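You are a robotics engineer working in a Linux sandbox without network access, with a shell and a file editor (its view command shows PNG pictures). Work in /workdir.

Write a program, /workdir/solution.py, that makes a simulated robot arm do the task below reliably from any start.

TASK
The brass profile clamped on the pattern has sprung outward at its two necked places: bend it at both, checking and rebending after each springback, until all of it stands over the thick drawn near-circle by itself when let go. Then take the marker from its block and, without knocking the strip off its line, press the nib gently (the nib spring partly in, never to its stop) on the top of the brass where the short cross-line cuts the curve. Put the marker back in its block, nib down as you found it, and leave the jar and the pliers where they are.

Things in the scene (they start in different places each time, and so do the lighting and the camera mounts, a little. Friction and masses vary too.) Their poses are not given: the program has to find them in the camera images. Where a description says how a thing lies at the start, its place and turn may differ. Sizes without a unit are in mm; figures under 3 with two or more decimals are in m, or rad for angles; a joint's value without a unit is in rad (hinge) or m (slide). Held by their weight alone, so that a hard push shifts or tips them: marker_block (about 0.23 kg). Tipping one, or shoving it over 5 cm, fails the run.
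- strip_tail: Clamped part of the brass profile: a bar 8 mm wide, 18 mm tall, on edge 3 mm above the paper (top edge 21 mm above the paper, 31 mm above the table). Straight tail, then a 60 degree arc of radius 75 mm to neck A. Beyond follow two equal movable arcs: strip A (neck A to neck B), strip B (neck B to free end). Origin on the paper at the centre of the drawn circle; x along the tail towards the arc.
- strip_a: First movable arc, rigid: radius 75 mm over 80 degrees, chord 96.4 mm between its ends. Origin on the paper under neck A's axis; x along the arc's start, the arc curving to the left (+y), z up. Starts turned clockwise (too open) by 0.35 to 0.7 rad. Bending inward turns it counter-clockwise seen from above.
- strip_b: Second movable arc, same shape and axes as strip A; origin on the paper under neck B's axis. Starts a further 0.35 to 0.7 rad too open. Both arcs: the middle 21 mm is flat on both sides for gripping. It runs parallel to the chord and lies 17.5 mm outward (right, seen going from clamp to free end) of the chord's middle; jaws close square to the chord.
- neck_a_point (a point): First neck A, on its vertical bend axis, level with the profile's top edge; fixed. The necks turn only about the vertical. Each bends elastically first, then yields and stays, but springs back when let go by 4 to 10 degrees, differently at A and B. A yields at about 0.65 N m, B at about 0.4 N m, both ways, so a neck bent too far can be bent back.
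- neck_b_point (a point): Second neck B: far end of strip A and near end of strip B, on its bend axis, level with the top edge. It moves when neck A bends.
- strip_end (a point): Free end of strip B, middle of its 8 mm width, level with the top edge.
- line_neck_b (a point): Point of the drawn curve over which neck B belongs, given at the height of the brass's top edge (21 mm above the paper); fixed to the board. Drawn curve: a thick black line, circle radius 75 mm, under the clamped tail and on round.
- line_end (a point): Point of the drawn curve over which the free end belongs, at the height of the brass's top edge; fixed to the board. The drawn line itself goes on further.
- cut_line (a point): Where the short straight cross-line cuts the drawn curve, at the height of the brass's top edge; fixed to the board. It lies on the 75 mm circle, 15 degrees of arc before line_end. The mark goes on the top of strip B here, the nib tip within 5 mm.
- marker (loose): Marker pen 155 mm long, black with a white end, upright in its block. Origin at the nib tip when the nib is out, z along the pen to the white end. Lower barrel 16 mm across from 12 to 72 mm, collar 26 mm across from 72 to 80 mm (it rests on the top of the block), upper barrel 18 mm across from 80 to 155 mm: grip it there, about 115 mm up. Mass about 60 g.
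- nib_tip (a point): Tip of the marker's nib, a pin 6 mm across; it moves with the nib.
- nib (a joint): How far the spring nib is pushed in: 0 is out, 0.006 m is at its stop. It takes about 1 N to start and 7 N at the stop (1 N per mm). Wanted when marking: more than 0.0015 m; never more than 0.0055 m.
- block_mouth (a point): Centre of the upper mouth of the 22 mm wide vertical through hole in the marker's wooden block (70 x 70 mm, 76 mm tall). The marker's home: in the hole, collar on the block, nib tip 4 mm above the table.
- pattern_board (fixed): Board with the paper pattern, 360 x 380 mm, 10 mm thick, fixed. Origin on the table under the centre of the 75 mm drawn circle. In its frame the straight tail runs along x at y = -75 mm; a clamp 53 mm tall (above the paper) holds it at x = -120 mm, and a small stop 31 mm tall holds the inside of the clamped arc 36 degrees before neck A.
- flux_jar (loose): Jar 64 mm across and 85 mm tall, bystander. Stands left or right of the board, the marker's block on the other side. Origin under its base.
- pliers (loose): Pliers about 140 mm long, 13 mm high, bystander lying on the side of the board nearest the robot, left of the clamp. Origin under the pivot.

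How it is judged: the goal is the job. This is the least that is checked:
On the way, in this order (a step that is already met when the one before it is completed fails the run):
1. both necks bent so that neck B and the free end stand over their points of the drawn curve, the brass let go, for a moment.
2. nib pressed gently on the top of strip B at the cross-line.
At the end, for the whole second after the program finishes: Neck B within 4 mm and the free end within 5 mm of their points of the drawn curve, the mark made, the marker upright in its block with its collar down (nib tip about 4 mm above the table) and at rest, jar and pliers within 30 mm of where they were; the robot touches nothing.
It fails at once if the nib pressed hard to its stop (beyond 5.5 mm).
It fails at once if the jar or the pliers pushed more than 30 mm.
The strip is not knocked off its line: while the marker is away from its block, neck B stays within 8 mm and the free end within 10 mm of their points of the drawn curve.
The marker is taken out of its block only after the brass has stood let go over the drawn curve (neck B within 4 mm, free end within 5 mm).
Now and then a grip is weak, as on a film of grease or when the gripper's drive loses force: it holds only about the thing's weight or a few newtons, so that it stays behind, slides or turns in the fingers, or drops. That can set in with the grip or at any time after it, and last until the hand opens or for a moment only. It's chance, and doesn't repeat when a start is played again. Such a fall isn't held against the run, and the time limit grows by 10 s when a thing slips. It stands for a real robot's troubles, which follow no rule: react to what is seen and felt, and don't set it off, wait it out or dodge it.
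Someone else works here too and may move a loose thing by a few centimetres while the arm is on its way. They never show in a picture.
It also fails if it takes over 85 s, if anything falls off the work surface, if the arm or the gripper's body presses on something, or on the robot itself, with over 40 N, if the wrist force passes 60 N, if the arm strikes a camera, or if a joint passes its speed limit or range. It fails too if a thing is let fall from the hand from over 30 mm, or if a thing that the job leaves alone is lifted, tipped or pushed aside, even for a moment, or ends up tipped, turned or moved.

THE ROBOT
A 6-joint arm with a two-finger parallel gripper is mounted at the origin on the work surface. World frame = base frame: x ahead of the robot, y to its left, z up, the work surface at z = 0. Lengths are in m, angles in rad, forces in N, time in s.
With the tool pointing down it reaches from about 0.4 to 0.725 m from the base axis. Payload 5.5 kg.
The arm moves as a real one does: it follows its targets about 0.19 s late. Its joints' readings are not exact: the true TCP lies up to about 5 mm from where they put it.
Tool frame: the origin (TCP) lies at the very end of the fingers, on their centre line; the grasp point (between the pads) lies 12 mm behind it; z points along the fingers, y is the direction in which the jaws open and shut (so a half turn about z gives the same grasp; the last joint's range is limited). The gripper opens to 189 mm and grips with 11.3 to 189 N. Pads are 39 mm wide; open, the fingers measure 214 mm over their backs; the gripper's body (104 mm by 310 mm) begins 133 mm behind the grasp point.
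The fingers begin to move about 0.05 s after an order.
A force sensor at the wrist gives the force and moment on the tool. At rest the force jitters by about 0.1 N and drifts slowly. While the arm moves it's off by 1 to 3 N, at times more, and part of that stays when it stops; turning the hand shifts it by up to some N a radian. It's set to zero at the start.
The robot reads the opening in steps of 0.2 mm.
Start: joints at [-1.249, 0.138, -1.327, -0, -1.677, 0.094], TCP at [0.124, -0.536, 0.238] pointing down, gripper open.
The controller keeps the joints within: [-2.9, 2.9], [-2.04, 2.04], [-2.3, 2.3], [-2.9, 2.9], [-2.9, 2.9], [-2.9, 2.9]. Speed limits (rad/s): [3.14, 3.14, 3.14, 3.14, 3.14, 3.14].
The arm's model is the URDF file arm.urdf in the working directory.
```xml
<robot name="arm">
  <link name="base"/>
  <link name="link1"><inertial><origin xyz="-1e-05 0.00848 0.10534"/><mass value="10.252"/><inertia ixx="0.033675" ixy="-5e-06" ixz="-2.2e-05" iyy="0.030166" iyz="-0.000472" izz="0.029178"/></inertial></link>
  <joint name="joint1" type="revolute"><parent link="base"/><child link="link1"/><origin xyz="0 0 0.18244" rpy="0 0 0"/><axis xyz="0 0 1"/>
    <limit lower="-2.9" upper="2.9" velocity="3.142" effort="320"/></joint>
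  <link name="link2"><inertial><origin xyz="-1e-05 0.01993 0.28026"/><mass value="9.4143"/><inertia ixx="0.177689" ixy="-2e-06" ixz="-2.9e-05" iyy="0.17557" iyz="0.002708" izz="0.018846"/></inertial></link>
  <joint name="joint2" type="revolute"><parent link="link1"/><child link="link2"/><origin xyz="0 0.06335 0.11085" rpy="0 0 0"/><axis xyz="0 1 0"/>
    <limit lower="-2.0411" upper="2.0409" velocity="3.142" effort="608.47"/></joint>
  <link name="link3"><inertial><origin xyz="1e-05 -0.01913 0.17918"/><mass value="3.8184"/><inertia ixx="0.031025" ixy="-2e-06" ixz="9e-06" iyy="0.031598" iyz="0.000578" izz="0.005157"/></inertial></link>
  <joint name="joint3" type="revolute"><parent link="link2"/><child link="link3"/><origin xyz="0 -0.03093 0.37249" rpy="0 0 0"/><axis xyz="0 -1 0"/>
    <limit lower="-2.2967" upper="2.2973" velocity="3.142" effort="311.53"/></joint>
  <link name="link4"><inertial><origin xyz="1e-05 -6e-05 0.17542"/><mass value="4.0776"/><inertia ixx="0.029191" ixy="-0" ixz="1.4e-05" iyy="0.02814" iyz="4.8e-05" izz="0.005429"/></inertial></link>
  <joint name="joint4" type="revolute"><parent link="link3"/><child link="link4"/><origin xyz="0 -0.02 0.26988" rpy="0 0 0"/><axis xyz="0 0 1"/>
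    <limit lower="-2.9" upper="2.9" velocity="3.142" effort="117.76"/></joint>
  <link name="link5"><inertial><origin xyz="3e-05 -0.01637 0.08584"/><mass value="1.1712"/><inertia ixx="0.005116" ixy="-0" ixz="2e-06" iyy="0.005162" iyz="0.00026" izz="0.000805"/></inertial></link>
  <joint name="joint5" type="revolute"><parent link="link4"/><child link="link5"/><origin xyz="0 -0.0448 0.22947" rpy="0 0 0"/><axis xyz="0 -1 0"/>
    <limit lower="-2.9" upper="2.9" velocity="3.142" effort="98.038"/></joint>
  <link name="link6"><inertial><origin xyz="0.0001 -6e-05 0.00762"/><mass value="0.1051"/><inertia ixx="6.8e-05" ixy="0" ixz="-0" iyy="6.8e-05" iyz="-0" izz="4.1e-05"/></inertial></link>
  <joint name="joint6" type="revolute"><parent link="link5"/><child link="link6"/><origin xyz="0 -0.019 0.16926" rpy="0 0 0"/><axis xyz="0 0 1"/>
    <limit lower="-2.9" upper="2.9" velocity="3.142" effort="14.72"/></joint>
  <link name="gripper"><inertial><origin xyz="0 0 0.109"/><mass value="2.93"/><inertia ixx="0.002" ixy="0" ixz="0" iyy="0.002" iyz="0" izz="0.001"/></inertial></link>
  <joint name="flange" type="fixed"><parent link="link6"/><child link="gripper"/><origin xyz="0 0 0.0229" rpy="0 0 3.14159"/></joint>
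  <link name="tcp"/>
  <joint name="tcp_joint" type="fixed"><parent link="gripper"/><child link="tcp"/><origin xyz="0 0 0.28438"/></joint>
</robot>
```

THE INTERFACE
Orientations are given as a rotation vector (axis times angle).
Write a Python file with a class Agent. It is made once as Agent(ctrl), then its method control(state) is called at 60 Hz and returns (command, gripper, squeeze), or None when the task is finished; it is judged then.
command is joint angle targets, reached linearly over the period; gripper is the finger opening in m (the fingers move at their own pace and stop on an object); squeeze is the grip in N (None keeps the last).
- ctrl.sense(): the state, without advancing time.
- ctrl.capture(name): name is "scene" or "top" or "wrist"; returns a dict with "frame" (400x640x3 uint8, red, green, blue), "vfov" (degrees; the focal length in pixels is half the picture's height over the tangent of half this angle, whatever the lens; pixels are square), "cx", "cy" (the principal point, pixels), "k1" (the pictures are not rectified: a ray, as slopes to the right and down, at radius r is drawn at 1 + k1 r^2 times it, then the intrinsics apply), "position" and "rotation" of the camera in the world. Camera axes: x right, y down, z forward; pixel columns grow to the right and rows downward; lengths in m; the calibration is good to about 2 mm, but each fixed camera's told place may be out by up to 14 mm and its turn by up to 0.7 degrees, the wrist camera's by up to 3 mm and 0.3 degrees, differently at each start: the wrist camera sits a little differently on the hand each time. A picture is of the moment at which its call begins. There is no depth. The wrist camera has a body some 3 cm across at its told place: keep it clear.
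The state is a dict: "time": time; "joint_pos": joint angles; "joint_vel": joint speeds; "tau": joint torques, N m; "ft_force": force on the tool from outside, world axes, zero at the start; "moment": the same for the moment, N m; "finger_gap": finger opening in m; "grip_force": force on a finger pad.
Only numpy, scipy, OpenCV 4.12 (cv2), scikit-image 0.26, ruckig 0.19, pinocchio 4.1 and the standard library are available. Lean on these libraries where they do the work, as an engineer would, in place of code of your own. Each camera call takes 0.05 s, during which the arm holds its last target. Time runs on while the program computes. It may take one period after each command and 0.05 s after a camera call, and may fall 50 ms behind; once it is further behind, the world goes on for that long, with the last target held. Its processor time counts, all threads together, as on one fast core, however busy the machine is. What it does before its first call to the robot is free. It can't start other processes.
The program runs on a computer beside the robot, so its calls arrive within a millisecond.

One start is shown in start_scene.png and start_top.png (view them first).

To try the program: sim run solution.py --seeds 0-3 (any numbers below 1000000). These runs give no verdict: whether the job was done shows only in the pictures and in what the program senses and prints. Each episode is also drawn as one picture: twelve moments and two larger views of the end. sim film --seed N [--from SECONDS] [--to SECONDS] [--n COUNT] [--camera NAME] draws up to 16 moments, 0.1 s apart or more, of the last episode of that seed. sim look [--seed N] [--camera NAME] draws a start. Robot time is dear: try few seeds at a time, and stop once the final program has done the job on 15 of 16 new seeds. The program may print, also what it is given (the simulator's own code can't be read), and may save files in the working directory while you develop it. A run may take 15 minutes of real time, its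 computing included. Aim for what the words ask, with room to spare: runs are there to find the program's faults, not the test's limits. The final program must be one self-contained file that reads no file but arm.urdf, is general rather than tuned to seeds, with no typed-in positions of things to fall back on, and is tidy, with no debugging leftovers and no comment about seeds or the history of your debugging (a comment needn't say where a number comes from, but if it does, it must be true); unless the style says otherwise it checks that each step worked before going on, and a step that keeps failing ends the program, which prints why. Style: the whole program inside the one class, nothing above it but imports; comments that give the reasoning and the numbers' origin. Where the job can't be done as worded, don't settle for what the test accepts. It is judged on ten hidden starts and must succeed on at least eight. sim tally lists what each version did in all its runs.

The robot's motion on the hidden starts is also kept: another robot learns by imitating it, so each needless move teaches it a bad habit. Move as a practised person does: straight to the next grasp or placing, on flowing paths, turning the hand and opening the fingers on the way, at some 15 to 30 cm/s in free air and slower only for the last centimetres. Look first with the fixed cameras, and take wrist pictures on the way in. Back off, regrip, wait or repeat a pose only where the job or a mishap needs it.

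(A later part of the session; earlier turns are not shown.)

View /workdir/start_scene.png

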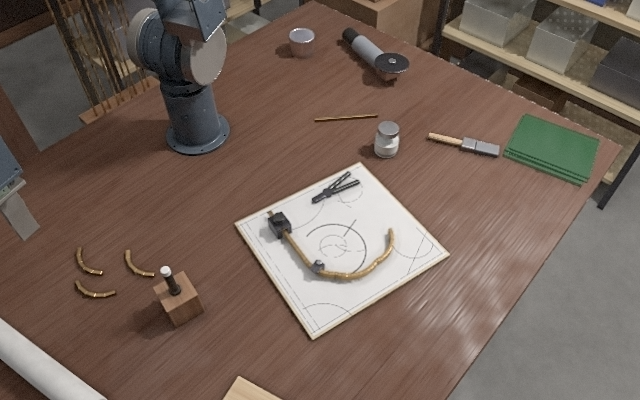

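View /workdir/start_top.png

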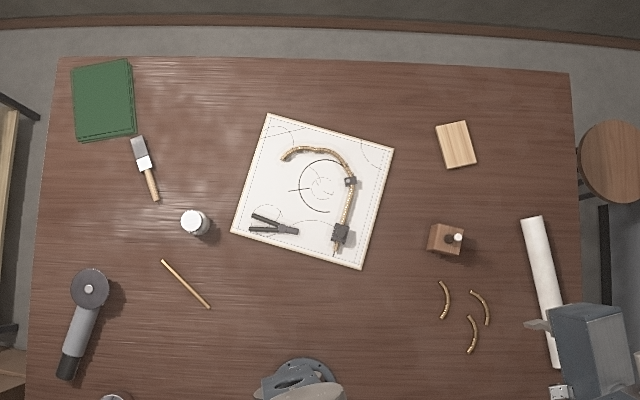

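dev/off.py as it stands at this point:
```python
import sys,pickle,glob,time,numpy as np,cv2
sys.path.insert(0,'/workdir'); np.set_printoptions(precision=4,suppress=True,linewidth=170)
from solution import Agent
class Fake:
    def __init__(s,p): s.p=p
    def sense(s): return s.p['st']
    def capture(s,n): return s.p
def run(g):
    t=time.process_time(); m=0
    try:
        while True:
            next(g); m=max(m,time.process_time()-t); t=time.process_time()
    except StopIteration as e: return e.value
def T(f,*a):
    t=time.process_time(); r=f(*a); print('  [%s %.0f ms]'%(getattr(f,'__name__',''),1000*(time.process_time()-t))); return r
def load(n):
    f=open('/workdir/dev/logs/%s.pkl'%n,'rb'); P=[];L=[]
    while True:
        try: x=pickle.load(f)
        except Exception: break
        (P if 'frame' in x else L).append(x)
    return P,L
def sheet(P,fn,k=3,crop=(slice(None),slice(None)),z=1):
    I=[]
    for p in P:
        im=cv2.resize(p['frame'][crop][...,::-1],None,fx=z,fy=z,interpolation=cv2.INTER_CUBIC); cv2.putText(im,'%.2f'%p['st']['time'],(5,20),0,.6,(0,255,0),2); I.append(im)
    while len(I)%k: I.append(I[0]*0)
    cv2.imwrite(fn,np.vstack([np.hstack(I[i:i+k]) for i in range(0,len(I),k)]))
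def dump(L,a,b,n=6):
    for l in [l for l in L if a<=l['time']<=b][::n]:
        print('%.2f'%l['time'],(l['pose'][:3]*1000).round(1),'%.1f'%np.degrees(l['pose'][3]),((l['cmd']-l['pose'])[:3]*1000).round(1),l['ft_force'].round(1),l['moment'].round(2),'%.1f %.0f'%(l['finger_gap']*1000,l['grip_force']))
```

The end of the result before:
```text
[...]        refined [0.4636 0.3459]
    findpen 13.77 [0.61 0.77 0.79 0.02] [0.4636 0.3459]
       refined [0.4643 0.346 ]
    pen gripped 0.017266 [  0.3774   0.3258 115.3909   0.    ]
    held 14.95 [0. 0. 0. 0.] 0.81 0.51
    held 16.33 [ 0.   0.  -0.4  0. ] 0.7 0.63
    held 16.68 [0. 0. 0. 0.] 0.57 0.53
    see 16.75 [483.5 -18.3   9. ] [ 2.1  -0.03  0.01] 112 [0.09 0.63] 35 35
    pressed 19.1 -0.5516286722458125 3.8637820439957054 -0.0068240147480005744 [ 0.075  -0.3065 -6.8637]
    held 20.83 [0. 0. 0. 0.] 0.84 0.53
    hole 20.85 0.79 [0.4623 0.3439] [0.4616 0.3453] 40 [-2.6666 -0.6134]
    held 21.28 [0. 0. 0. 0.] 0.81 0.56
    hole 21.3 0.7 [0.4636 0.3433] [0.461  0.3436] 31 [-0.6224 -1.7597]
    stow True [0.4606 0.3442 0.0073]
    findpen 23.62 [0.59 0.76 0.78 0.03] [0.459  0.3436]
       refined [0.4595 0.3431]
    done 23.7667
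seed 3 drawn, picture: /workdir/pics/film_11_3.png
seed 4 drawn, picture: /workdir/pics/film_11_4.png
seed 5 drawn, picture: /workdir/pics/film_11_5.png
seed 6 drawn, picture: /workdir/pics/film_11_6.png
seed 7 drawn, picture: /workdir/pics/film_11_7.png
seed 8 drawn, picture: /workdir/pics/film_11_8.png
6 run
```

```bash
cd /workdir; python - <<'E'
import sys; sys.path.insert(0,'dev')
from off import *
P,L=load('7305')
S=[p for p in P if p['name']=='scene']; print([p['st']['time'] for p in S])
W=[p for p in P if p['name']=='wrist' and 25<p['st']['time']<32]
for n in ('2377','8410'):
    W+=[p for p in load(n)[0] if p['name']=='wrist' and 16<p['st']['time']<18]
sheet(W,'pics/a.png',5,(slice(175,270),slice(282,332)),7)
sheet(S,'pics/b.png',4,(slice(210,340),slice(70,190)),4)
dump(L,24.8,26.6,4); dump(L,31,33.2,5); dump(L,8.7,11.5,5)
# joint deadband
t=np.array([l['time'] for l in L]); q=np.array([l['q'] for l in L]); y=np.array([l['joint_pos'] for l in L]); v=np.array([l['joint_vel'] for l in L]); gf=np.array([l['grip_force'] for l in L])
tt=np.arange(t[0],t[-1],1/60)
for j in (0,1,2,4,5):
    qq=np.interp(tt,t+1/60,q[:,j]); yy=np.interp(tt,t,y[:,j]); vv=np.interp(tt,t,v[:,j]); m=(abs(vv)>.01)&(abs(vv)<.2)&(tt>22)
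    X=np.c_[vv,np.sign(vv),np.gradient(np.gradient(qq))*3600,np.ones(len(tt))]
    print(j,np.linalg.lstsq(X[m],(qq-yy)[m],rcond=None)[0])
E
```

View /workdir/pics/a.png

View /workdir/pics/b.png

```text
[28.3167, 37.8667, 47.4167, 56.9667]
24.85 [ 465.7 -397.2  122.2] 22.1 [ -0.5   0.5 -15.7] [ 0.8 -0.2 -0.9] [-0.  0.  0.] 90.0 0
24.92 [ 465.3 -397.   115.7] 22.1 [-0.2  0.2 -9.6] [ 0.3 -0.1 -1.3] [-0.01  0.01  0.01] 90.0 0
24.98 [ 465.2 -396.9  111.3] 22.1 [-0.1  0.1 -5.2] [ 0.5 -0.6 -1.1] [-0.    0.01  0.01] 90.0 0
25.05 [ 465.1 -396.8  108.7] 22.1 [ 0.   0.1 -2.7] [ 0.6 -0.1 -1.2] [-0.02  0.   -0.  ] 79.9 0
25.12 [ 465.1 -396.8  107.5] 22.1 [-0.   0.1 -1.4] [ 0.6  0.2 -0.4] [-0.02  0.01 -0.01] 62.3 0
25.18 [ 465.2 -396.9  106.9] 22.1 [-0.   0.1 -0.8] [ 0.5  0.2 -0.1] [-0.02 -0.01 -0.01] 42.9 0
25.25 [ 465.2 -396.9  106.6] 22.1 [-0.1  0.1 -0.5] [ 0.3  0.2 -0.1] [-0.02 -0.01 -0.01] 23.1 0
25.32 [ 465.2 -396.9  106.5] 22.1 [-0.1  0.2 -0.4] [0.2 0.2 2.6] [0.07 0.1  0.02] 17.3 40
25.43 [ 465.2 -396.9  106.4] 22.1 [-0.1  0.2 -0.3] [-0.   0.3  4.8] [0.14 0.18 0.  ] 17.3 40
25.50 [ 465.2 -396.9  106.4] 22.1 [-0.1  0.2  0.6] [-0.   0.3  5.5] [0.16 0.21 0.01] 17.3 40
25.57 [ 465.2 -396.9  106.4] 22.1 [-0.1  0.2  3.9] [-0.1  0.3  5.5] [0.15 0.21 0.01] 17.3 40
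25.63 [ 465.2 -396.9  106.4] 22.1 [-0.1  0.2 10.3] [0.  0.3 5.6] [0.16 0.2  0.01] 17.3 40
25.70 [ 464.8 -396.6  106.4] 22.1 [ 0.3 -0.1 19.8] [ 3.2 -2.3  4.9] [-0.45 -0.58  0.  ] 17.3 40
25.77 [ 462.7 -395.1  108.4] 22.1 [ 2.4 -1.7 30. ] [-1.2  0.7 -3.8] [0.06 0.08 0.02] 17.3 40
25.83 [ 462.2 -394.7  115. ] 22.1 [ 3.  -2.1 36.7] [ 0.7 -0.4 -4.6] [-0.07 -0.1   0.  ] 17.3 40
25.90 [ 462.7 -395.1  125.7] 22.1 [ 2.5 -1.7 39.3] [ 0.9 -0.3 -1.2] [-0.03 -0.01  0.01] 17.3 40
25.97 [ 463.7 -395.8  147.5] 22.1 [ 1.4 -0.9 39.3] [ 1.2 -0.7 -0.6] [-0.04 -0.05 -0.  ] 17.3 40
26.08 [ 463.9 -396.   159.2] 22.1 [ 1.2 -0.6 36.9] [ 0.5 -0.3 -1.5] [-0.01 -0.03  0.  ] 17.3 40
26.15 [ 464.  -396.   170.6] 22.1 [ 1.4  0.7 31.6] [0.8 0.8 0.2] [-0.01 -0.02 -0.  ] 17.3 40
26.22 [ 464.  -396.   181.4] 22.1 [ 2.   4.8 23.8] [0.3 0.2 0.1] [-0.04 -0.06  0.01] 17.3 40
26.28 [ 463.6 -395.7  190.3] 22.1 [ 3.4 11.6 15.7] [-0.7 -2.2  0.5] [-0.32  0.12 -0.  ] 17.3 40
26.35 [ 463.8 -393.5  196.8] 22.0 [ 4.7 19.6  9.3] [-0.5 -1.7  0.8] [-0.29  0.05  0.  ] 17.3 40
26.42 [ 465.6 -388.9  201.8] 22.0 [ 4.9 28.2  4.3] [-1.5 -1.5 -2.5] [-0.15  0.24 -0.  ] 17.3 40
26.48 [ 469.3 -382.   206.9] 22.0 [ 3.6 37.5 -0.8] [ 0.3 -2.8  2.5] [-0.38 -0.09 -0.  ] 17.3 40
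26.55 [ 471.1 -370.4  208.4] 22.0 [ 4.4 43.5 -2.4] [ 0.6 -2.5  0.4] [-0.29 -0.01  0.01] 17.3 40
31.05 [ 462.2 -393.7  203.7] 22.1 [-0.1 -2.2 -0.3] [ 0.5 -0.5 -0.7] [-0.08  0.02  0.  ] 17.3 40
31.13 [ 461.9 -394.7  203.6] 22.1 [ 0.2 -1.2 -0.7] [ 0.8 -0.1 -0.7] [-0.04  0.    0.02] 17.3 40
31.22 [ 461.8 -395.   203.5] 22.1 [ 0.4 -0.8 -4.3] [ 0.6  0.1 -0.7] [-0.01  0.02  0.01] 17.3 40
31.30 [ 461.8 -395.3  203.4] 22.1 [  0.3  -0.6 -12.2] [-0.6  0.8 -0.3] [0.11 0.16 0.01] 17.3 40
31.38 [ 464.  -397.   201.8] 22.1 [ -1.9   1.1 -20.5] [ 1.  -0.6  2.5] [-0.1  -0.11  0.  ] 17.3 40
31.47 [ 464.2 -397.2  194.1] 22.1 [ -2.1   1.3 -22.9] [0.6 0.3 0.7] [-0.02 -0.01  0.  ] 17.3 40
31.55 [ 463.5 -396.9  184.1] 22.1 [ -1.4   0.9 -22.8] [ 0.7 -0.2 -0.2] [-0.01  0.02  0.  ] 17.3 40
31.63 [ 462.9 -396.5  173.6] 22.1 [ -0.9   0.6 -22.4] [ 0.1 -0.1  0. ] [0.   0.01 0.  ] 17.3 40
31.72 [ 462.6 -396.3  163.4] 22.1 [ -0.5   0.4 -22.2] [-0.   0.2 -0.1] [0.   0.01 0.01] 17.3 40
31.80 [ 462.4 -396.2  153.6] 22.1 [ -0.3   0.3 -22.4] [ 0.2  0.  -1.2] [0.   0.01 0.  ] 17.3 40
31.88 [ 462.4 -396.3  144.3] 22.1 [ -0.4   0.3 -23. ] [ 0.7  0.2 -1.2] [-0.01  0.02 -0.  ] 17.3 40
31.97 [ 462.5 -396.3  134.6] 22.1 [ -0.4   0.4 -21.8] [ 0.6 -0.3 -0.8] [-0.01  0.01  0.01] 17.3 40
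32.05 [ 462.4 -396.2  124.7] 22.1 [ -0.3   0.3 -16.4] [ 0.8 -0.  -1. ] [-0.01  0.02  0.  ] 17.3 40
32.13 [ 462.1 -396.1  116.5] 22.1 [-0.1  0.1 -9.1] [ 0.4  0.1 -2.8] [-0.    0.02  0.01] 17.3 40
32.22 [ 462.  -396.   111.5] 22.1 [ 0.1  0.  -4.1] [ 0.5  0.1 -1.7] [-0.  0. -0.] 17.3 40
32.30 [ 462.  -396.   109.2] 22.1 [ 0.1  0.  -1.8] [ 0.9 -0.1 -1.3] [ 0.    0.01 -0.  ] 17.3 40
32.38 [ 462.  -396.1  108.3] 22.1 [-0.   0.1 -0.9] [ 0.6 -0.2 -0.4] [0.01 0.02 0.02] 31.4 0
32.47 [ 462.1 -396.1  108. ] 22.1 [-0.   0.1 -0.5] [ 0.6 -0.1 -0.1] [-0.    0.    0.02] 54.5 0
32.55 [ 462.1 -396.1  107.8] 22.1 [-0.   0.1  0.6] [ 0.4 -0.  -0.1] [0.   0.   0.01] 67.3 0
32.63 [ 462.1 -396.1  107.7] 22.1 [-0.1  0.1  5.3] [ 0.5  0.1 -0.1] [-0.    0.01  0.01] 69.5 0
32.72 [ 462.  -396.1  107.7] 22.1 [ 0.   0.1 14.8] [ 2.4 -1.2  0. ] [-0.18 -0.22  0.  ] 69.8 0
32.80 [ 459.8 -394.2  109.2] 22.1 [ 2.3 -1.8 27.3] [-0.1  1.3 -2.8] [0.12 0.09 0.  ] 70.0 0
32.88 [ 459.4 -393.7  117. ] 22.1 [ 2.7 -2.3 35.2] [ 0.1  0.1 -3. ] [-0.01 -0.    0.01] 70.0 0
32.97 [ 460.3 -394.3  130.6] 22.1 [ 1.9 -1.6 36.2] [-0.7 -1.  -0.3] [-0.03 -0.02  0.02] 80.1 0
33.10 [ 461.2 -395.   153.4] 22.1 [ 1.  -0.8 27.6] [ 0.1 -0.4  1.9] [-0.04 -0.01  0.01] 89.4 0
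33.18 [ 461.5 -395.2  165.1] 22.1 [ 0.1  0.1 18.7] [0.6 0.5 1.1] [-0.02 -0.02  0.  ] 89.8 0
8.70 [581.4 135.7  17.8] -6.9 [0.3 0.6 0.4] [0.6 0.  0.1] [-0.02 -0.    0.01] 55.9 0
8.78 [581.5 136.   17.9] -6.9 [-0.6 -0.4 -0.3] [ 0.4  0.1 -0.1] [-0.05  0.03 -0.  ] 45.8 0
8.87 [581.5 136.1  17.9] -7.0 [-2.  -1.5 -1.2] [ 0.4 -0.3 -0.1] [-0.04  0.01  0.01] 36.9 0
8.95 [581.5 136.1  17.9] -7.2 [-2.2 -1.7 -1.4] [ 0.5 -0.2  0.1] [-0.03  0.01  0.  ] 35.3 0
9.03 [581.4 136.1  18.1] -7.4 [-2.2 -1.7 -1.5] [1.  0.  0.5] [-0.06 -0.04 -0.01] 31.6 0
9.12 [580.9 135.7  17.7] -7.5 [-1.6 -1.4 -1.1] [  2.5 -12.6  -0. ] [-3.34 -0.82 -0.14] 12.0 4
9.20 [579.9 134.7  17.2] -7.6 [-0.7 -0.3 -0.6] [  2.  -13.3  -0.1] [-4.04 -0.58 -0.54] 9.5 46
9.28 [579.7 134.6  17.2] -7.6 [-0.6 -0.6 -0.6] [  2.6 -12.6  -0.1] [-3.84 -0.63 -0.5 ] 9.5 46
9.37 [579.6 134.6  17.2] -7.6 [-1.4 -1.6 -0.7] [  2.7 -12.2   0.1] [-3.75 -0.69 -0.49] 9.5 46
9.45 [579.5 134.5  17.2] -7.4 [-3.6 -4.  -0.6] [  3.2 -12.5  -0.1] [-4.04 -0.76 -0.57] 9.5 46
9.53 [578.3 133.5  17.2] -6.2 [-6.1 -6.8 -0.6] [  3.2 -12.2   0.3] [-3.79 -0.75 -0.58] 9.5 46
9.62 [576.3 131.3  17.2] -3.8 [-7.7 -9.1 -0.7] [  3.1 -10.3   0.1] [-3.16 -0.66 -0.6 ] 9.7 46
9.70 [573.4 128.1  17.3] -0.3 [ -7.8 -10.   -0.7] [ 2.2 -7.8  0.3] [-2.39 -0.52 -0.61] 9.7 46
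9.78 [570.3 124.5  17.4] 3.5 [-6.5 -8.9 -0.8] [ 2.  -5.7  0.6] [-1.64 -0.4  -0.61] 9.7 46
9.87 [567.8 121.1  17.5] 6.9 [-4.5 -6.5 -0.9] [ 1.8 -4.9 -0. ] [-1.26 -0.52 -0.6 ] 9.7 46
9.95 [566.1 118.7  17.5] 9.4 [-2.9 -4.3 -1. ] [ 2.9 -4.4 -0.5] [-1.08 -0.76 -0.56] 9.7 46
10.03 [565.3 117.4  17.5] 10.7 [-2. -3. -1.] [ 3.3 -3.  -0.5] [-0.81 -0.87 -0.52] 9.5 46
10.12 [564.7 116.4  17.4] 11.4 [-1.4 -2.1 -0.8] [2.9 0.6 0.2] [ 0.21 -0.72 -0.34] 9.5 47
10.20 [564.3 115.8  17.2] 11.7 [-1.  -1.5 -0.6] [2.2 4.8 1.2] [ 1.4  -0.5  -0.14] 9.5 47
10.28 [564.1 115.5  17.1] 11.9 [-0.8 -1.  -0.5] [1.5 7.2 1.6] [ 2.22 -0.35  0.01] 9.5 48
10.37 [564.  115.4  17.1] 11.9 [-0.6 -0.7 -0.5] [1.5 7.5 1.7] [ 2.28 -0.34  0.02] 9.5 48
10.45 [564.  115.4  17.1] 11.9 [ 0.3  0.7 -0.5] [1.4 7.4 1.6] [ 2.28 -0.35  0.02] 9.5 48
10.53 [564.  115.5  17.1] 11.6 [ 2.5  3.5 -0.5] [ 0.8 10.8  1.9] [ 3.34 -0.15  0.22] 9.5 49
10.62 [563.7 116.2  16.8] 10.2 [ 5.9  6.7 -0.2] [ 0.8 17.   5. ] [ 5.25 -0.17  0.64] 9.5 51
10.70 [564.4 118.3  15.9] 7.8 [8.3 8.2 0.8] [-0.3 18.   5. ] [ 5.63 -0.1   0.8 ] 9.5 51
10.78 [567.7 121.5  15.9] 4.8 [7.3 7.5 0.8] [-0.3 17.3  4.8] [ 5.32 -0.05  0.79] 9.5 51
10.87 [571.1 124.8  15.9] 1.8 [4.8 5.4 0.8] [ 0.  15.4  5.2] [ 4.52 -0.06  0.7 ] 9.5 51
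10.95 [573.  126.9  15.9] -0.4 [2.9 3.6 0.9] [ 0.9 13.3  5.1] [ 3.88 -0.15  0.67] 9.5 51
11.03 [574.1 128.2  15.9] -1.7 [1.8 2.5 0.9] [ 0.9 11.4  5.1] [ 3.27 -0.23  0.62] 9.5 51
11.12 [574.3 128.5  15.8] -2.4 [1.6 2.2 1. ] [ 1.2 -2.   0.9] [-0.22 -0.11  0.  ] 13.0 0
11.20 [573.6 128.3  15.4] -2.8 [2.3 2.3 1.4] [ 0.1 -1.2 -0.4] [-0.15  0.05  0.02] 32.6 0
11.28 [574.2 128.8  15.8] -2.9 [1.7 1.9 1.1] [ 0.3 -0.2  0.1] [-0.05  0.    0.01] 51.2 0
11.37 [574.9 129.4  16.1] -2.9 [1.  1.2 0.7] [0.2 0.  0.1] [-0.03 -0.    0.  ] 55.1 0
11.50 [575.4 130.2  16.5] -2.9 [0.5 0.6 0.3] [ 0.7 -0.1 -0.1] [-0.03  0.01  0.01] 55.9 0
0 [0.1742 0.0009 0.0138 0.0026]
1 [0.2068 0.0002 0.0005 0.0012]
2 [0.1993 0.0023 0.0011 0.0002]
4 [0.1596 0.0022 0.0064 0.001 ]
5 [0.1705 0.0002 0.0116 0.0024]
```

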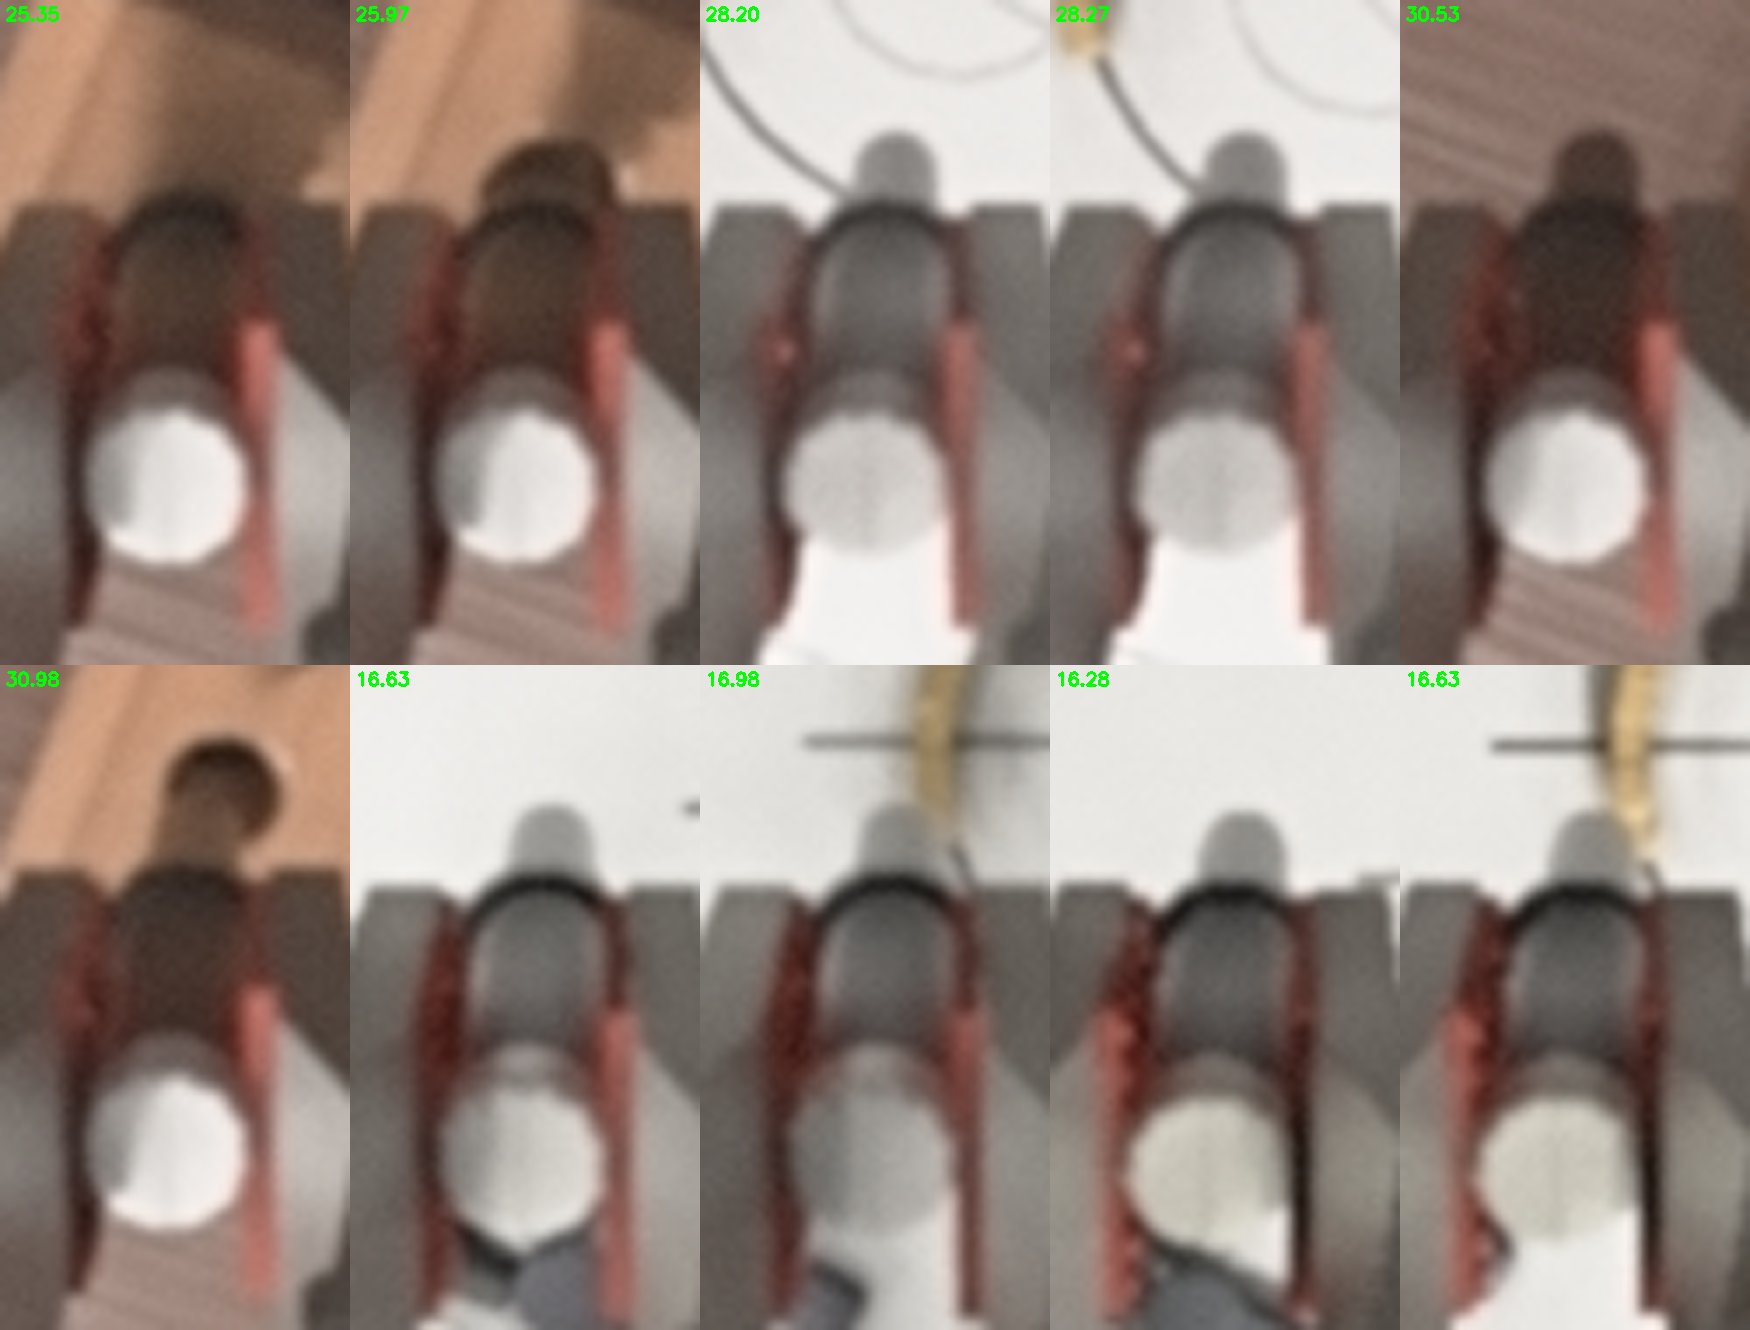

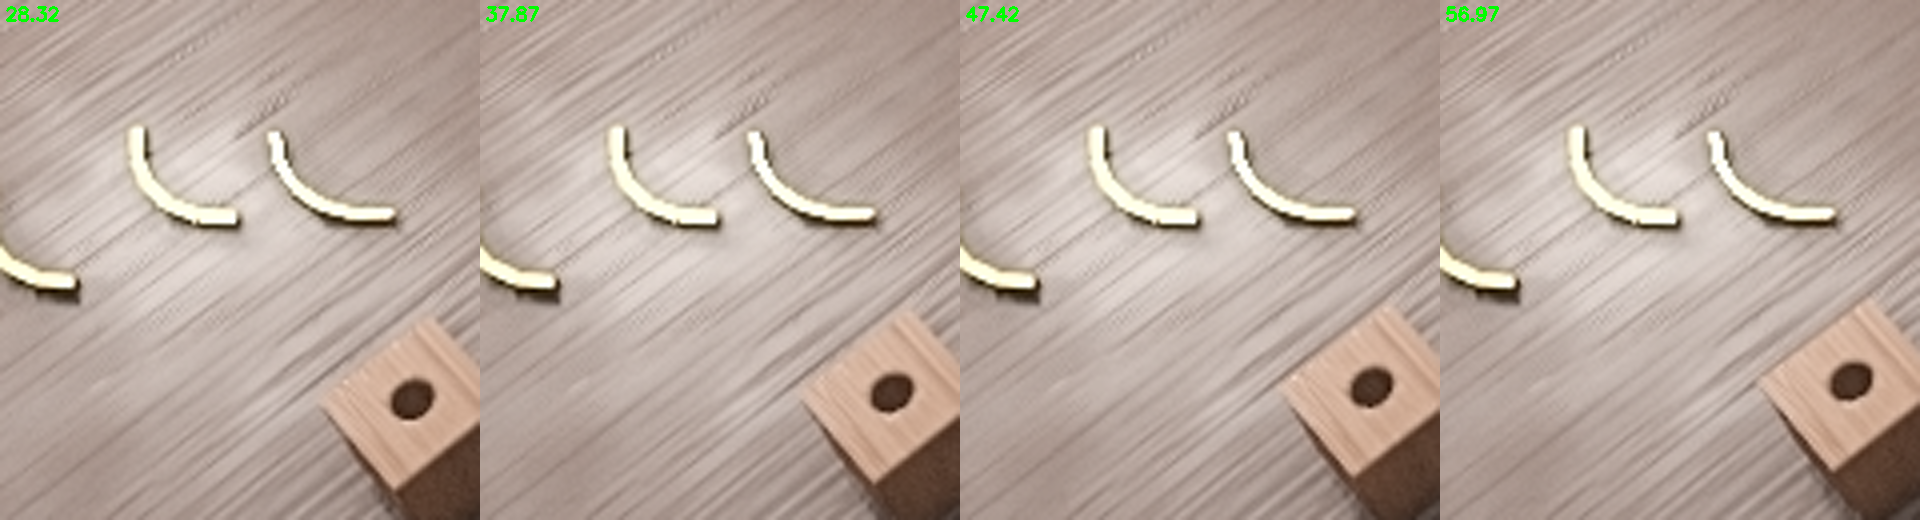

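```bash
cd /workdir; cat > dev/t13.py <<'E'
from off import *
from scipy.optimize import least_squares
from scipy.signal import lfilter
for name in ('7305','2377'):
    P,L=load(name)
    t=np.array([l['time'] for l in L]); q=np.array([l['q'] for l in L]); y=np.array([l['joint_pos'] for l in L])
    tt=np.arange(t[0],t[-1],1/120); k=np.searchsorted(t,tt-1/120)-1; Q=q[np.maximum(k,0)]; Y=np.array([np.interp(tt,t,y[:,j]) for j in range(6)]).T
    def filt(p):
        X=np.array([np.interp(tt-p[0],tt,Q[:,j]) for j in range(6)]).T-Q[0]
        for tau in p[1:]:
            a=np.exp(-1/120/tau); X=lfilter([1-a],[1,-a],X,axis=0)
        return X+Q[0]
    p=least_squares(lambda p:(filt(p)-Y).ravel(),[.05,.07,.06],loss='soft_l1',f_scale=.001).x; print(p); E=filt(p)-Y; V=np.gradient(filt(p),axis=0)*120
    a,b={'7305':(25.5,26.3),'2377':(19.4,20.2)}[name]
    for i in np.where((tt>a)&(tt<b))[0][::6]: print('%.2f'%tt[i],(E[i]*1000).round(1),V[i].round(3))
    im=np.full((1000,1800,3),255,np.uint8)
    for n,j in enumerate((0,1,2,4,5)):
        m=tt<25
        cv2.line(im,(0,100+200*n),(1800,100+200*n),(200,200,200))
        cv2.polylines(im,[np.c_[tt[m]*72,100+200*n-E[m,j]*1e4].astype(np.int32)],False,(0,0,255))
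        cv2.polylines(im,[np.c_[tt[m]*72,100+200*n-np.tanh(V[m,j]*10)*60].astype(np.int32)],False,(255,0,0))
cv2.imwrite('pics/a.png',im)
E
python dev/t13.py
cat > dev/t14.py <<'E'
from off import *
import io,contextlib
S=[]
for name,pen in dict({'1406':(.8,.7,113.4),'4547':(.06,.42,115.4),'7305':(.84,-.46,115.4),'9040':(.22,-.04,115.3),'2377':(1.2,.24,115.3),'0201':(.6,.69,115.4),'8410':(.38,.33,115.4)}).items():
    P,L=load(name); c=Fake(P[1]); A=Agent(c); A.calibrate_mount(); n=0
    for p in P:
        if p['name']=='wrist' and abs(p['st']['finger_gap']-.0173)<.001 and p['st']['time']<32:
            c.p=p; cam=A.look('wrist'); S.append((name,n,np.r_[pen,0]/1000,cam)); n+=1
def edge(cam,pen,h,r,a):
    if not hasattr(cam,'light'):
        cam.light=cv2.GaussianBlur((cam.image[:290]/255)**2,(0,0),.7); cam.level=cv2.blur(cam.light.sum(2),(9,9))+.02
    at=lambda im,r:A.sample(im,A.project(cam,A.from_hand(cam,A.pen_points(pen,h,r,a))))
    return np.sqrt(np.abs(at(cam.light,r+.0008)-at(cam.light,r-.0008)).sum(-1)/at(cam.level,r))
if __name__=='__main__':
  for h,r0,a in [(.155,.009,(120,240)),(.155,.009,(-60,60)),(.143,.009,(-45,45)),(.08,.009,(-50,50)),(.072,.012,(-50,50)),(.012,.008,(-30,30)),(.012,.008,(50,80)),(.012,.008,(-80,-50))]:
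    r=r0+np.arange(-.002,.0021,.0002)
    E=np.array([edge(cam,pen,h,r[:,None],np.radians(np.linspace(*a,8))[None]).mean(1) for _,n,pen,cam in S if n>1])
    print(h,a,r[E.mean(0).argmax()].round(4),E.mean(0).max().round(2),(r[E.argmax(1)]*1000).round(1))
E
python dev/t14.py
```

View /workdir/pics/a.png

```text
[0.0415 0.0782 0.0782]
25.51 [ 0.   0.2 -0.4  0.2  0.2 -0. ] [-0.    -0.     0.001  0.    -0.001 -0.   ]
25.56 [ 0.   0.2 -0.2  0.2 -0.  -0. ] [-0.    -0.002  0.007 -0.    -0.009 -0.   ]
25.61 [ 0.   0.   0.5  0.2 -1.  -0. ] [-0.    -0.005  0.024 -0.    -0.029 -0.   ]
25.66 [ 0.  -0.4  2.5  0.2 -3.3 -0. ] [-0.    -0.011  0.052 -0.    -0.063 -0.   ]
25.71 [ 0.  -1.2  5.9  0.2 -5.8 -0. ] [-0.    -0.018  0.091 -0.    -0.109 -0.   ]
25.76 [ 0.  -2.3  8.7  0.2 -5.  -0. ] [-0.    -0.025  0.138 -0.    -0.163 -0.   ]
25.81 [ 0.  -3.7  8.7  0.2 -3.4 -0. ] [-0.    -0.03   0.189 -0.    -0.22  -0.   ]
25.86 [ 0.  -4.4  7.4  0.2 -2.2 -0. ] [-0.    -0.033  0.24  -0.    -0.272 -0.   ]
25.91 [ 0.  -4.1  5.5  0.2 -1.  -0. ] [-0.    -0.031  0.283 -0.    -0.314 -0.   ]
25.96 [-0.  -3.7  4.2  0.2 -0.7 -0. ] [-0.    -0.027  0.317 -0.    -0.344 -0.   ]
26.01 [ 0.  -3.6  3.5  0.2 -0.4 -0. ] [-0.    -0.02   0.343 -0.    -0.363 -0.   ]
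26.06 [ 0.  -3.2  5.7  0.2 -2.8 -0. ] [-0.    -0.011  0.396 -0.    -0.406 -0.   ]
26.11 [ 0.  -3.2  8.4  0.2 -5.6 -0. ] [ 0.    -0.004  0.354 -0.    -0.359  0.   ]
26.16 [ 0.1 -3.2  7.9  0.2 -5.   0. ] [ 0.002 -0.     0.317  0.    -0.318  0.002]
26.21 [ 0.4 -3.3  6.3  0.2 -3.7  0.3] [ 0.011 -0.005  0.266  0.    -0.271  0.011]
26.26 [ 1.4 -3.1  4.8  0.2 -2.5  1.3] [ 0.03  -0.023  0.193  0.    -0.216  0.03 ]
[0.0466 0.0635 0.087 ]
19.41 [-0.   0.  -0.   0.1 -0.   0. ] [-0.     0.001 -0.004 -0.     0.005 -0.   ]
19.46 [ 0.   0.  -0.   0.1 -0.   0. ] [-0.     0.001 -0.004  0.     0.004 -0.   ]
19.51 [-0.   0.  -0.   0.1 -0.   0. ] [-0.     0.001 -0.003 -0.     0.004 -0.   ]
19.56 [-0.   0.  -0.   0.1 -0.  -0. ] [-0.     0.001 -0.003 -0.     0.003 -0.   ]
19.61 [-0.   0.  -0.   0.1 -0.   0. ] [-0.     0.    -0.001 -0.     0.001 -0.   ]
19.66 [ 0.  -0.   0.1  0.1 -0.2  0. ] [-0.    -0.001  0.006 -0.    -0.008 -0.   ]
19.71 [ 0.  -0.2  0.8  0.1 -1.   0. ] [-0.    -0.005  0.024 -0.    -0.029 -0.   ]
19.76 [-0.  -0.5  2.8  0.1 -3.3 -0. ] [-0.    -0.01   0.055 -0.    -0.065 -0.   ]
19.81 [ 0.  -1.3  6.1  0.1 -4.6  0. ] [ 0.    -0.017  0.096 -0.    -0.113  0.   ]
19.86 [-0.  -2.3  7.7  0.1 -3.5  0. ] [ 0.    -0.023  0.145 -0.    -0.168  0.   ]
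19.91 [-0.  -3.5  7.3  0.1 -2.2  0. ] [ 0.    -0.028  0.198 -0.    -0.226  0.   ]
19.96 [-0.  -3.9  6.1  0.1 -1.  -0. ] [ 0.    -0.03   0.248 -0.    -0.278  0.   ]
20.01 [ 0.  -3.6  4.5  0.1 -0.3  0. ] [ 0.001 -0.028  0.288 -0.    -0.316  0.001]
20.06 [ 0.2 -3.3  3.4  0.1 -0.   0.2] [ 0.009 -0.023  0.312 -0.    -0.335  0.009]
20.11 [ 1.2 -3.1  2.9  0.1  0.   1.2] [ 0.03  -0.016  0.316  0.    -0.332  0.03 ]
20.16 [ 2.7 -3.   2.6  0.2  0.1  3. ] [ 0.065 -0.009  0.299  0.    -0.307  0.065]
0.155 (120, 240) 0.0086 0.74 [ 8.   8.   9.   9.   8.8  8.6  9.2  8.6  8.6  9.   9.   8.8  8.8  8.2  8.2  8.6  8.6  8.8 10.6  9.   8.8  8.8  9.   8.6  8.6  8.8  8.8  8.8  8.8]
0.155 (-60, 60) 0.009 0.69 [ 8.4  8.4  9.6  9.2  9.2  9.4  9.4  9.4  9.4  8.4  8.4  8.6  8.6 10.   9.8  9.4  9.4  8.4  8.6  8.6  8.6 10.6 10.4  9.8  9.6  8.6  8.4  8.6  8.6]
0.143 (-45, 45) 0.0086 0.79 [8.4 8.4 8.6 8.8 8.8 8.8 8.8 8.8 8.8 8.4 8.4 8.8 8.8 8.4 8.4 8.8 8.8 8.6 8.6 9.  9.  8.6 8.6 8.6 8.6 8.6 8.6 8.8 8.8]
0.08 (-50, 50) 0.011 0.62 [11.  11.  11.  11.   7.8 11.  11.  11.  11.  11.  11.  11.  11.  11.  11.   7.2  7.4 11.  11.  11.  11.  11.  11.  11.  11.  11.  11.  11.  11. ]
0.072 (-50, 50) 0.0106 0.69 [10.8 10.  10.2 11.6 11.2 10.  10.  10.  10.  10.6 10.6 11.2 10.8 10.6 10.6 11.6 11.4 10.2 10.2 10.8 10.8 10.  10.  11.2 10.4 10.2 10.2 10.8 10.2]
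0.012 (-30, 30) 0.0062 0.51 [ 6.  10.   7.   6.4  7.6  6.   6.   6.   7.2  6.2  6.4  6.8 10.   6.2  6.   6.6  8.4  6.   6.   6.   7.   6.   6.   6.   6.8  6.   6.   6.   7. ]
0.012 (50, 80) 0.0066 0.46 [ 7.2  6.4  7.6  6.2  7.4  6.6  6.   6.  10.   6.4  6.4  7.   8.   6.6  6.6  6.6  7.6  6.4  6.   6.6  9.   6.   6.   6.   9.8  6.4  6.6  6.2 10. ]
0.012 (-80, -50) 0.0066 0.5 [ 6.8  7.2  6.6  6.   7.   6.4  6.4  9.   7.8  6.6  6.8  7.   7.4  6.6  6.4  6.   9.6  6.2  6.8  6.8  7.4  6.2  6.2  6.  10.   6.2  6.2  6.4 10. ]
```

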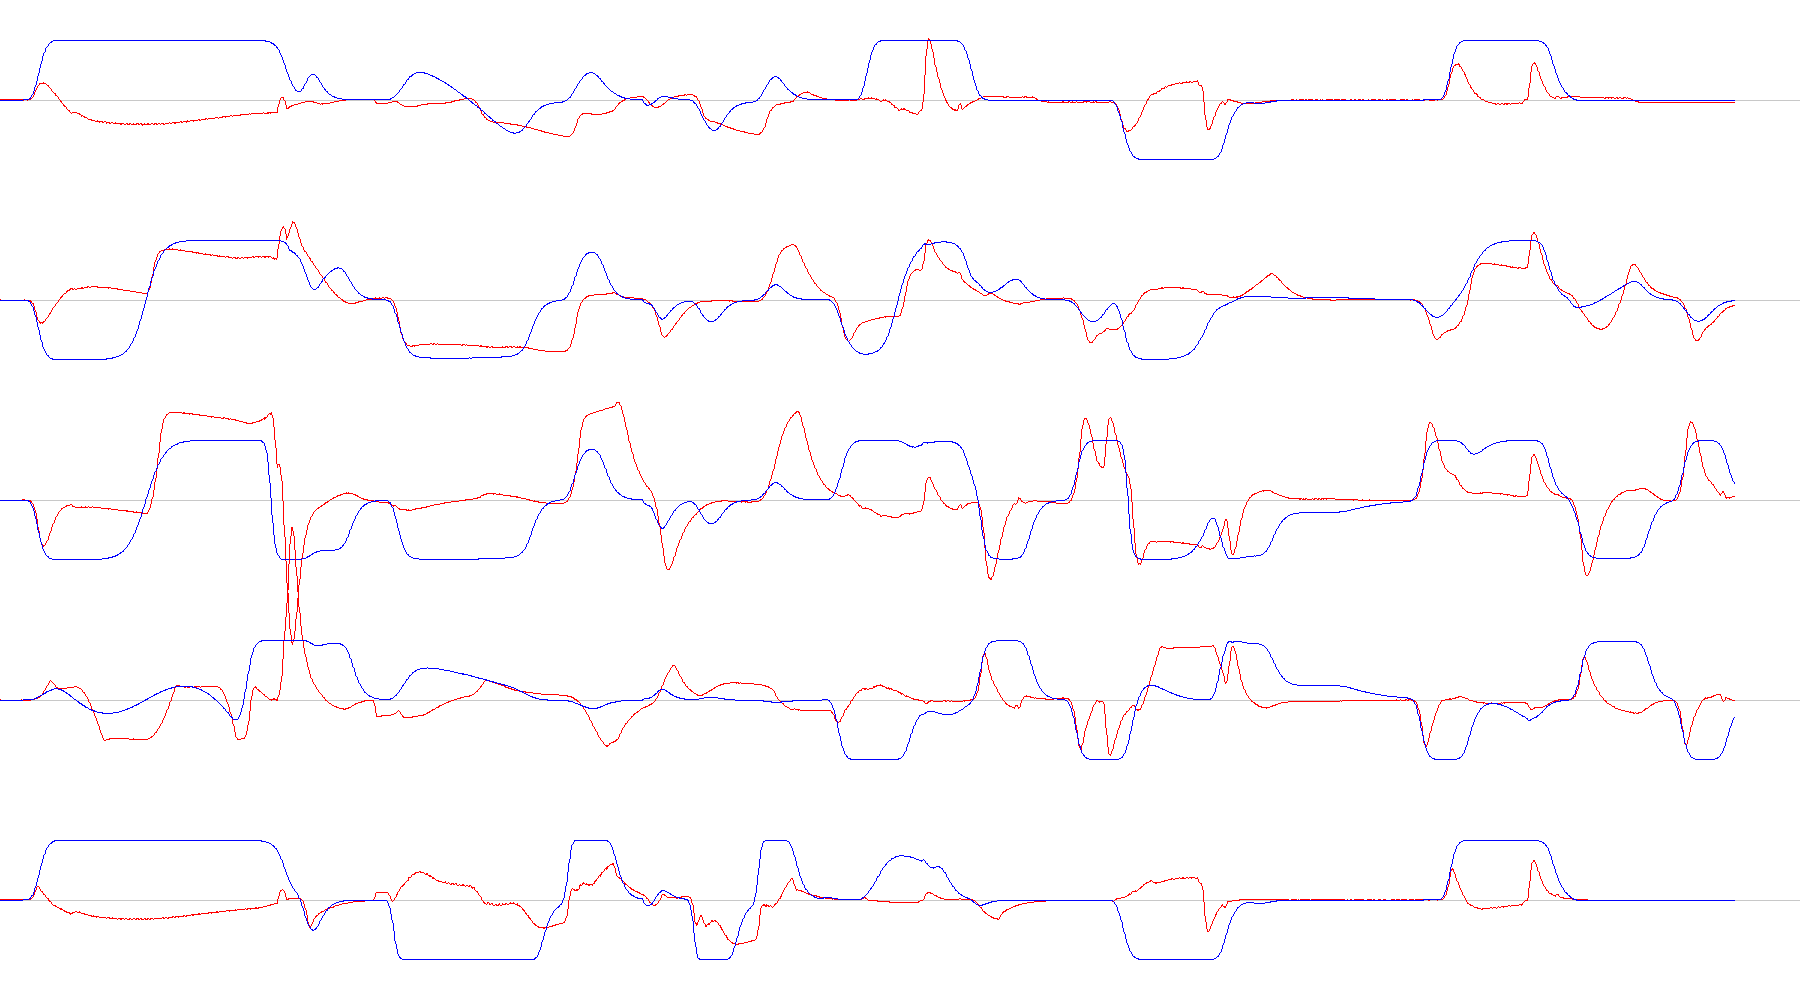

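```bash
cd /workdir; cat > dev/t15.py <<'E'
exec(open('dev/t14.py').read().split("if __name__")[0])
rims=[(.155,.0087,(110,250),12),(.155,.009,(-60,60),8),(.143,.0086,(-50,50),8),(.072,.0106,(-50,50),8),(.012,.0064,(-80,80),10)]
h,r,a=np.hstack([[np.full(n,h),np.full(n,r),np.radians(np.linspace(*a,n))] for h,r,a,n in rims])
for name,n,pen,cam in S:
    if n==0: continue
    g=A.grid(0,(.034,.3),np.array([.001,.008])).reshape(-1,2)+[.012,0]
    pens=pen+np.c_[0*g,g]
    E=edge(cam,pens.T[...,None],h,r,a); sc=E.mean(1); k=sc.argmax()
    d=np.linalg.norm(A.pen_points(pens.T)-A.pen_points(pen),axis=1)
    print(name,n,g[k]*[1000,57.3],'%.2f near %.2f far %.2f'%(sc[k],sc[d<.0025].max(),sc[d>.006].max()))
P,L=load('1406'); a,b=[p['frame'].astype(np.float32) for p in P if p['name']=='scene']
ya,yb=[(x[...,1]-x[...,2])/(x[...,1]+20) for x in (a,b)]
for col,rows in ((345,(235,255)),(355,(230,250)),(335,(235,258)),(352,(180,200)),(358,(182,204)),(300,(215,240))):
    o=[]
    for y in (ya,yb):
        w=y[rows[0]:rows[1],col-1:col+2].mean(1); w=np.clip(w-.4*w.max(),0,None); o.append((w@np.arange(*rows))/w.sum())
    print(col,np.round(o,2))
sheet([p for p in P if p['name']=='scene'],'pics/a.png',2,(slice(165,265),slice(290,390)),8)
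E
python dev/t15.py
```

View /workdir/pics/a.png

```text
1406 1 [-22.     13.752] nan near 0.65 far nan
1406 2 [-22.     13.752] nan near 0.65 far nan
1406 3 [-22.     13.752] nan near 0.64 far nan
1406 4 [-22.     13.752] nan near 0.58 far nan
1406 5 [-22.     13.752] nan near 0.61 far nan
1406 6 [-22.     13.752] nan near 0.65 far nan
4547 1 [-22.      16.5024] nan near 0.74 far nan
4547 2 [-22.      16.5024] nan near 0.74 far nan
4547 3 [-22.      16.5024] nan near 0.67 far nan
4547 4 [-22.      16.5024] nan near 0.69 far nan
4547 5 [-22.      16.5024] nan near 0.72 far nan
7305 1 [-1.     -0.4584] 0.71 near 0.71 far 0.62
7305 2 [0. 0.] 0.62 near 0.62 far 0.54
7305 3 [0. 0.] 0.63 near 0.63 far 0.54
7305 4 [0.     0.4584] 0.74 near 0.74 far 0.62
7305 5 [0.     0.4584] 0.70 near 0.70 far 0.68
9040 1 [0. 0.] 0.64 near 0.64 far 0.59
9040 2 [1. 0.] 0.68 near 0.68 far 0.64
9040 3 [ 0.     -0.4584] 0.65 near 0.65 far 0.63
9040 4 [1. 0.] 0.65 near 0.65 far 0.60
9040 5 [2.     0.9168] 0.64 near 0.64 far 0.61
2377 1 [-22.      17.4192] nan near 0.74 far nan
2377 2 [-22.      17.4192] nan near 0.76 far nan
2377 3 [-22.      17.4192] nan near 0.58 far nan
2377 4 [-22.      17.4192] nan near 0.76 far nan
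2377 5 [-22.      17.4192] nan near 0.73 far nan
0201 1 [-22.      16.5024] nan near 0.73 far nan
0201 2 [-22.      16.5024] nan near 0.77 far nan
0201 3 [-22.      16.5024] nan near 0.74 far nan
0201 4 [-22.      16.5024] nan near 0.68 far nan
0201 5 [-22.      16.5024] nan near 0.74 far nan
8410 1 [-22.      16.5024] nan near 0.74 far nan
8410 2 [-22.      16.5024] nan near 0.74 far nan
8410 3 [-22.      16.5024] nan near 0.68 far nan
8410 4 [-22.      16.5024] nan near 0.77 far nan
8410 5 [-22.      16.5024] nan near 0.73 far nan
345 [235.65 236.85]
355 [235.5 233.9]
335 [235.24 235.22]
352 [196.38 196.37]
358 [201.24 201.32]
300 [221.5 221.5]
<string>:13: RuntimeWarning: divide by zero encountered in divide
<string>:13: RuntimeWarning: invalid value encountered in divide
```

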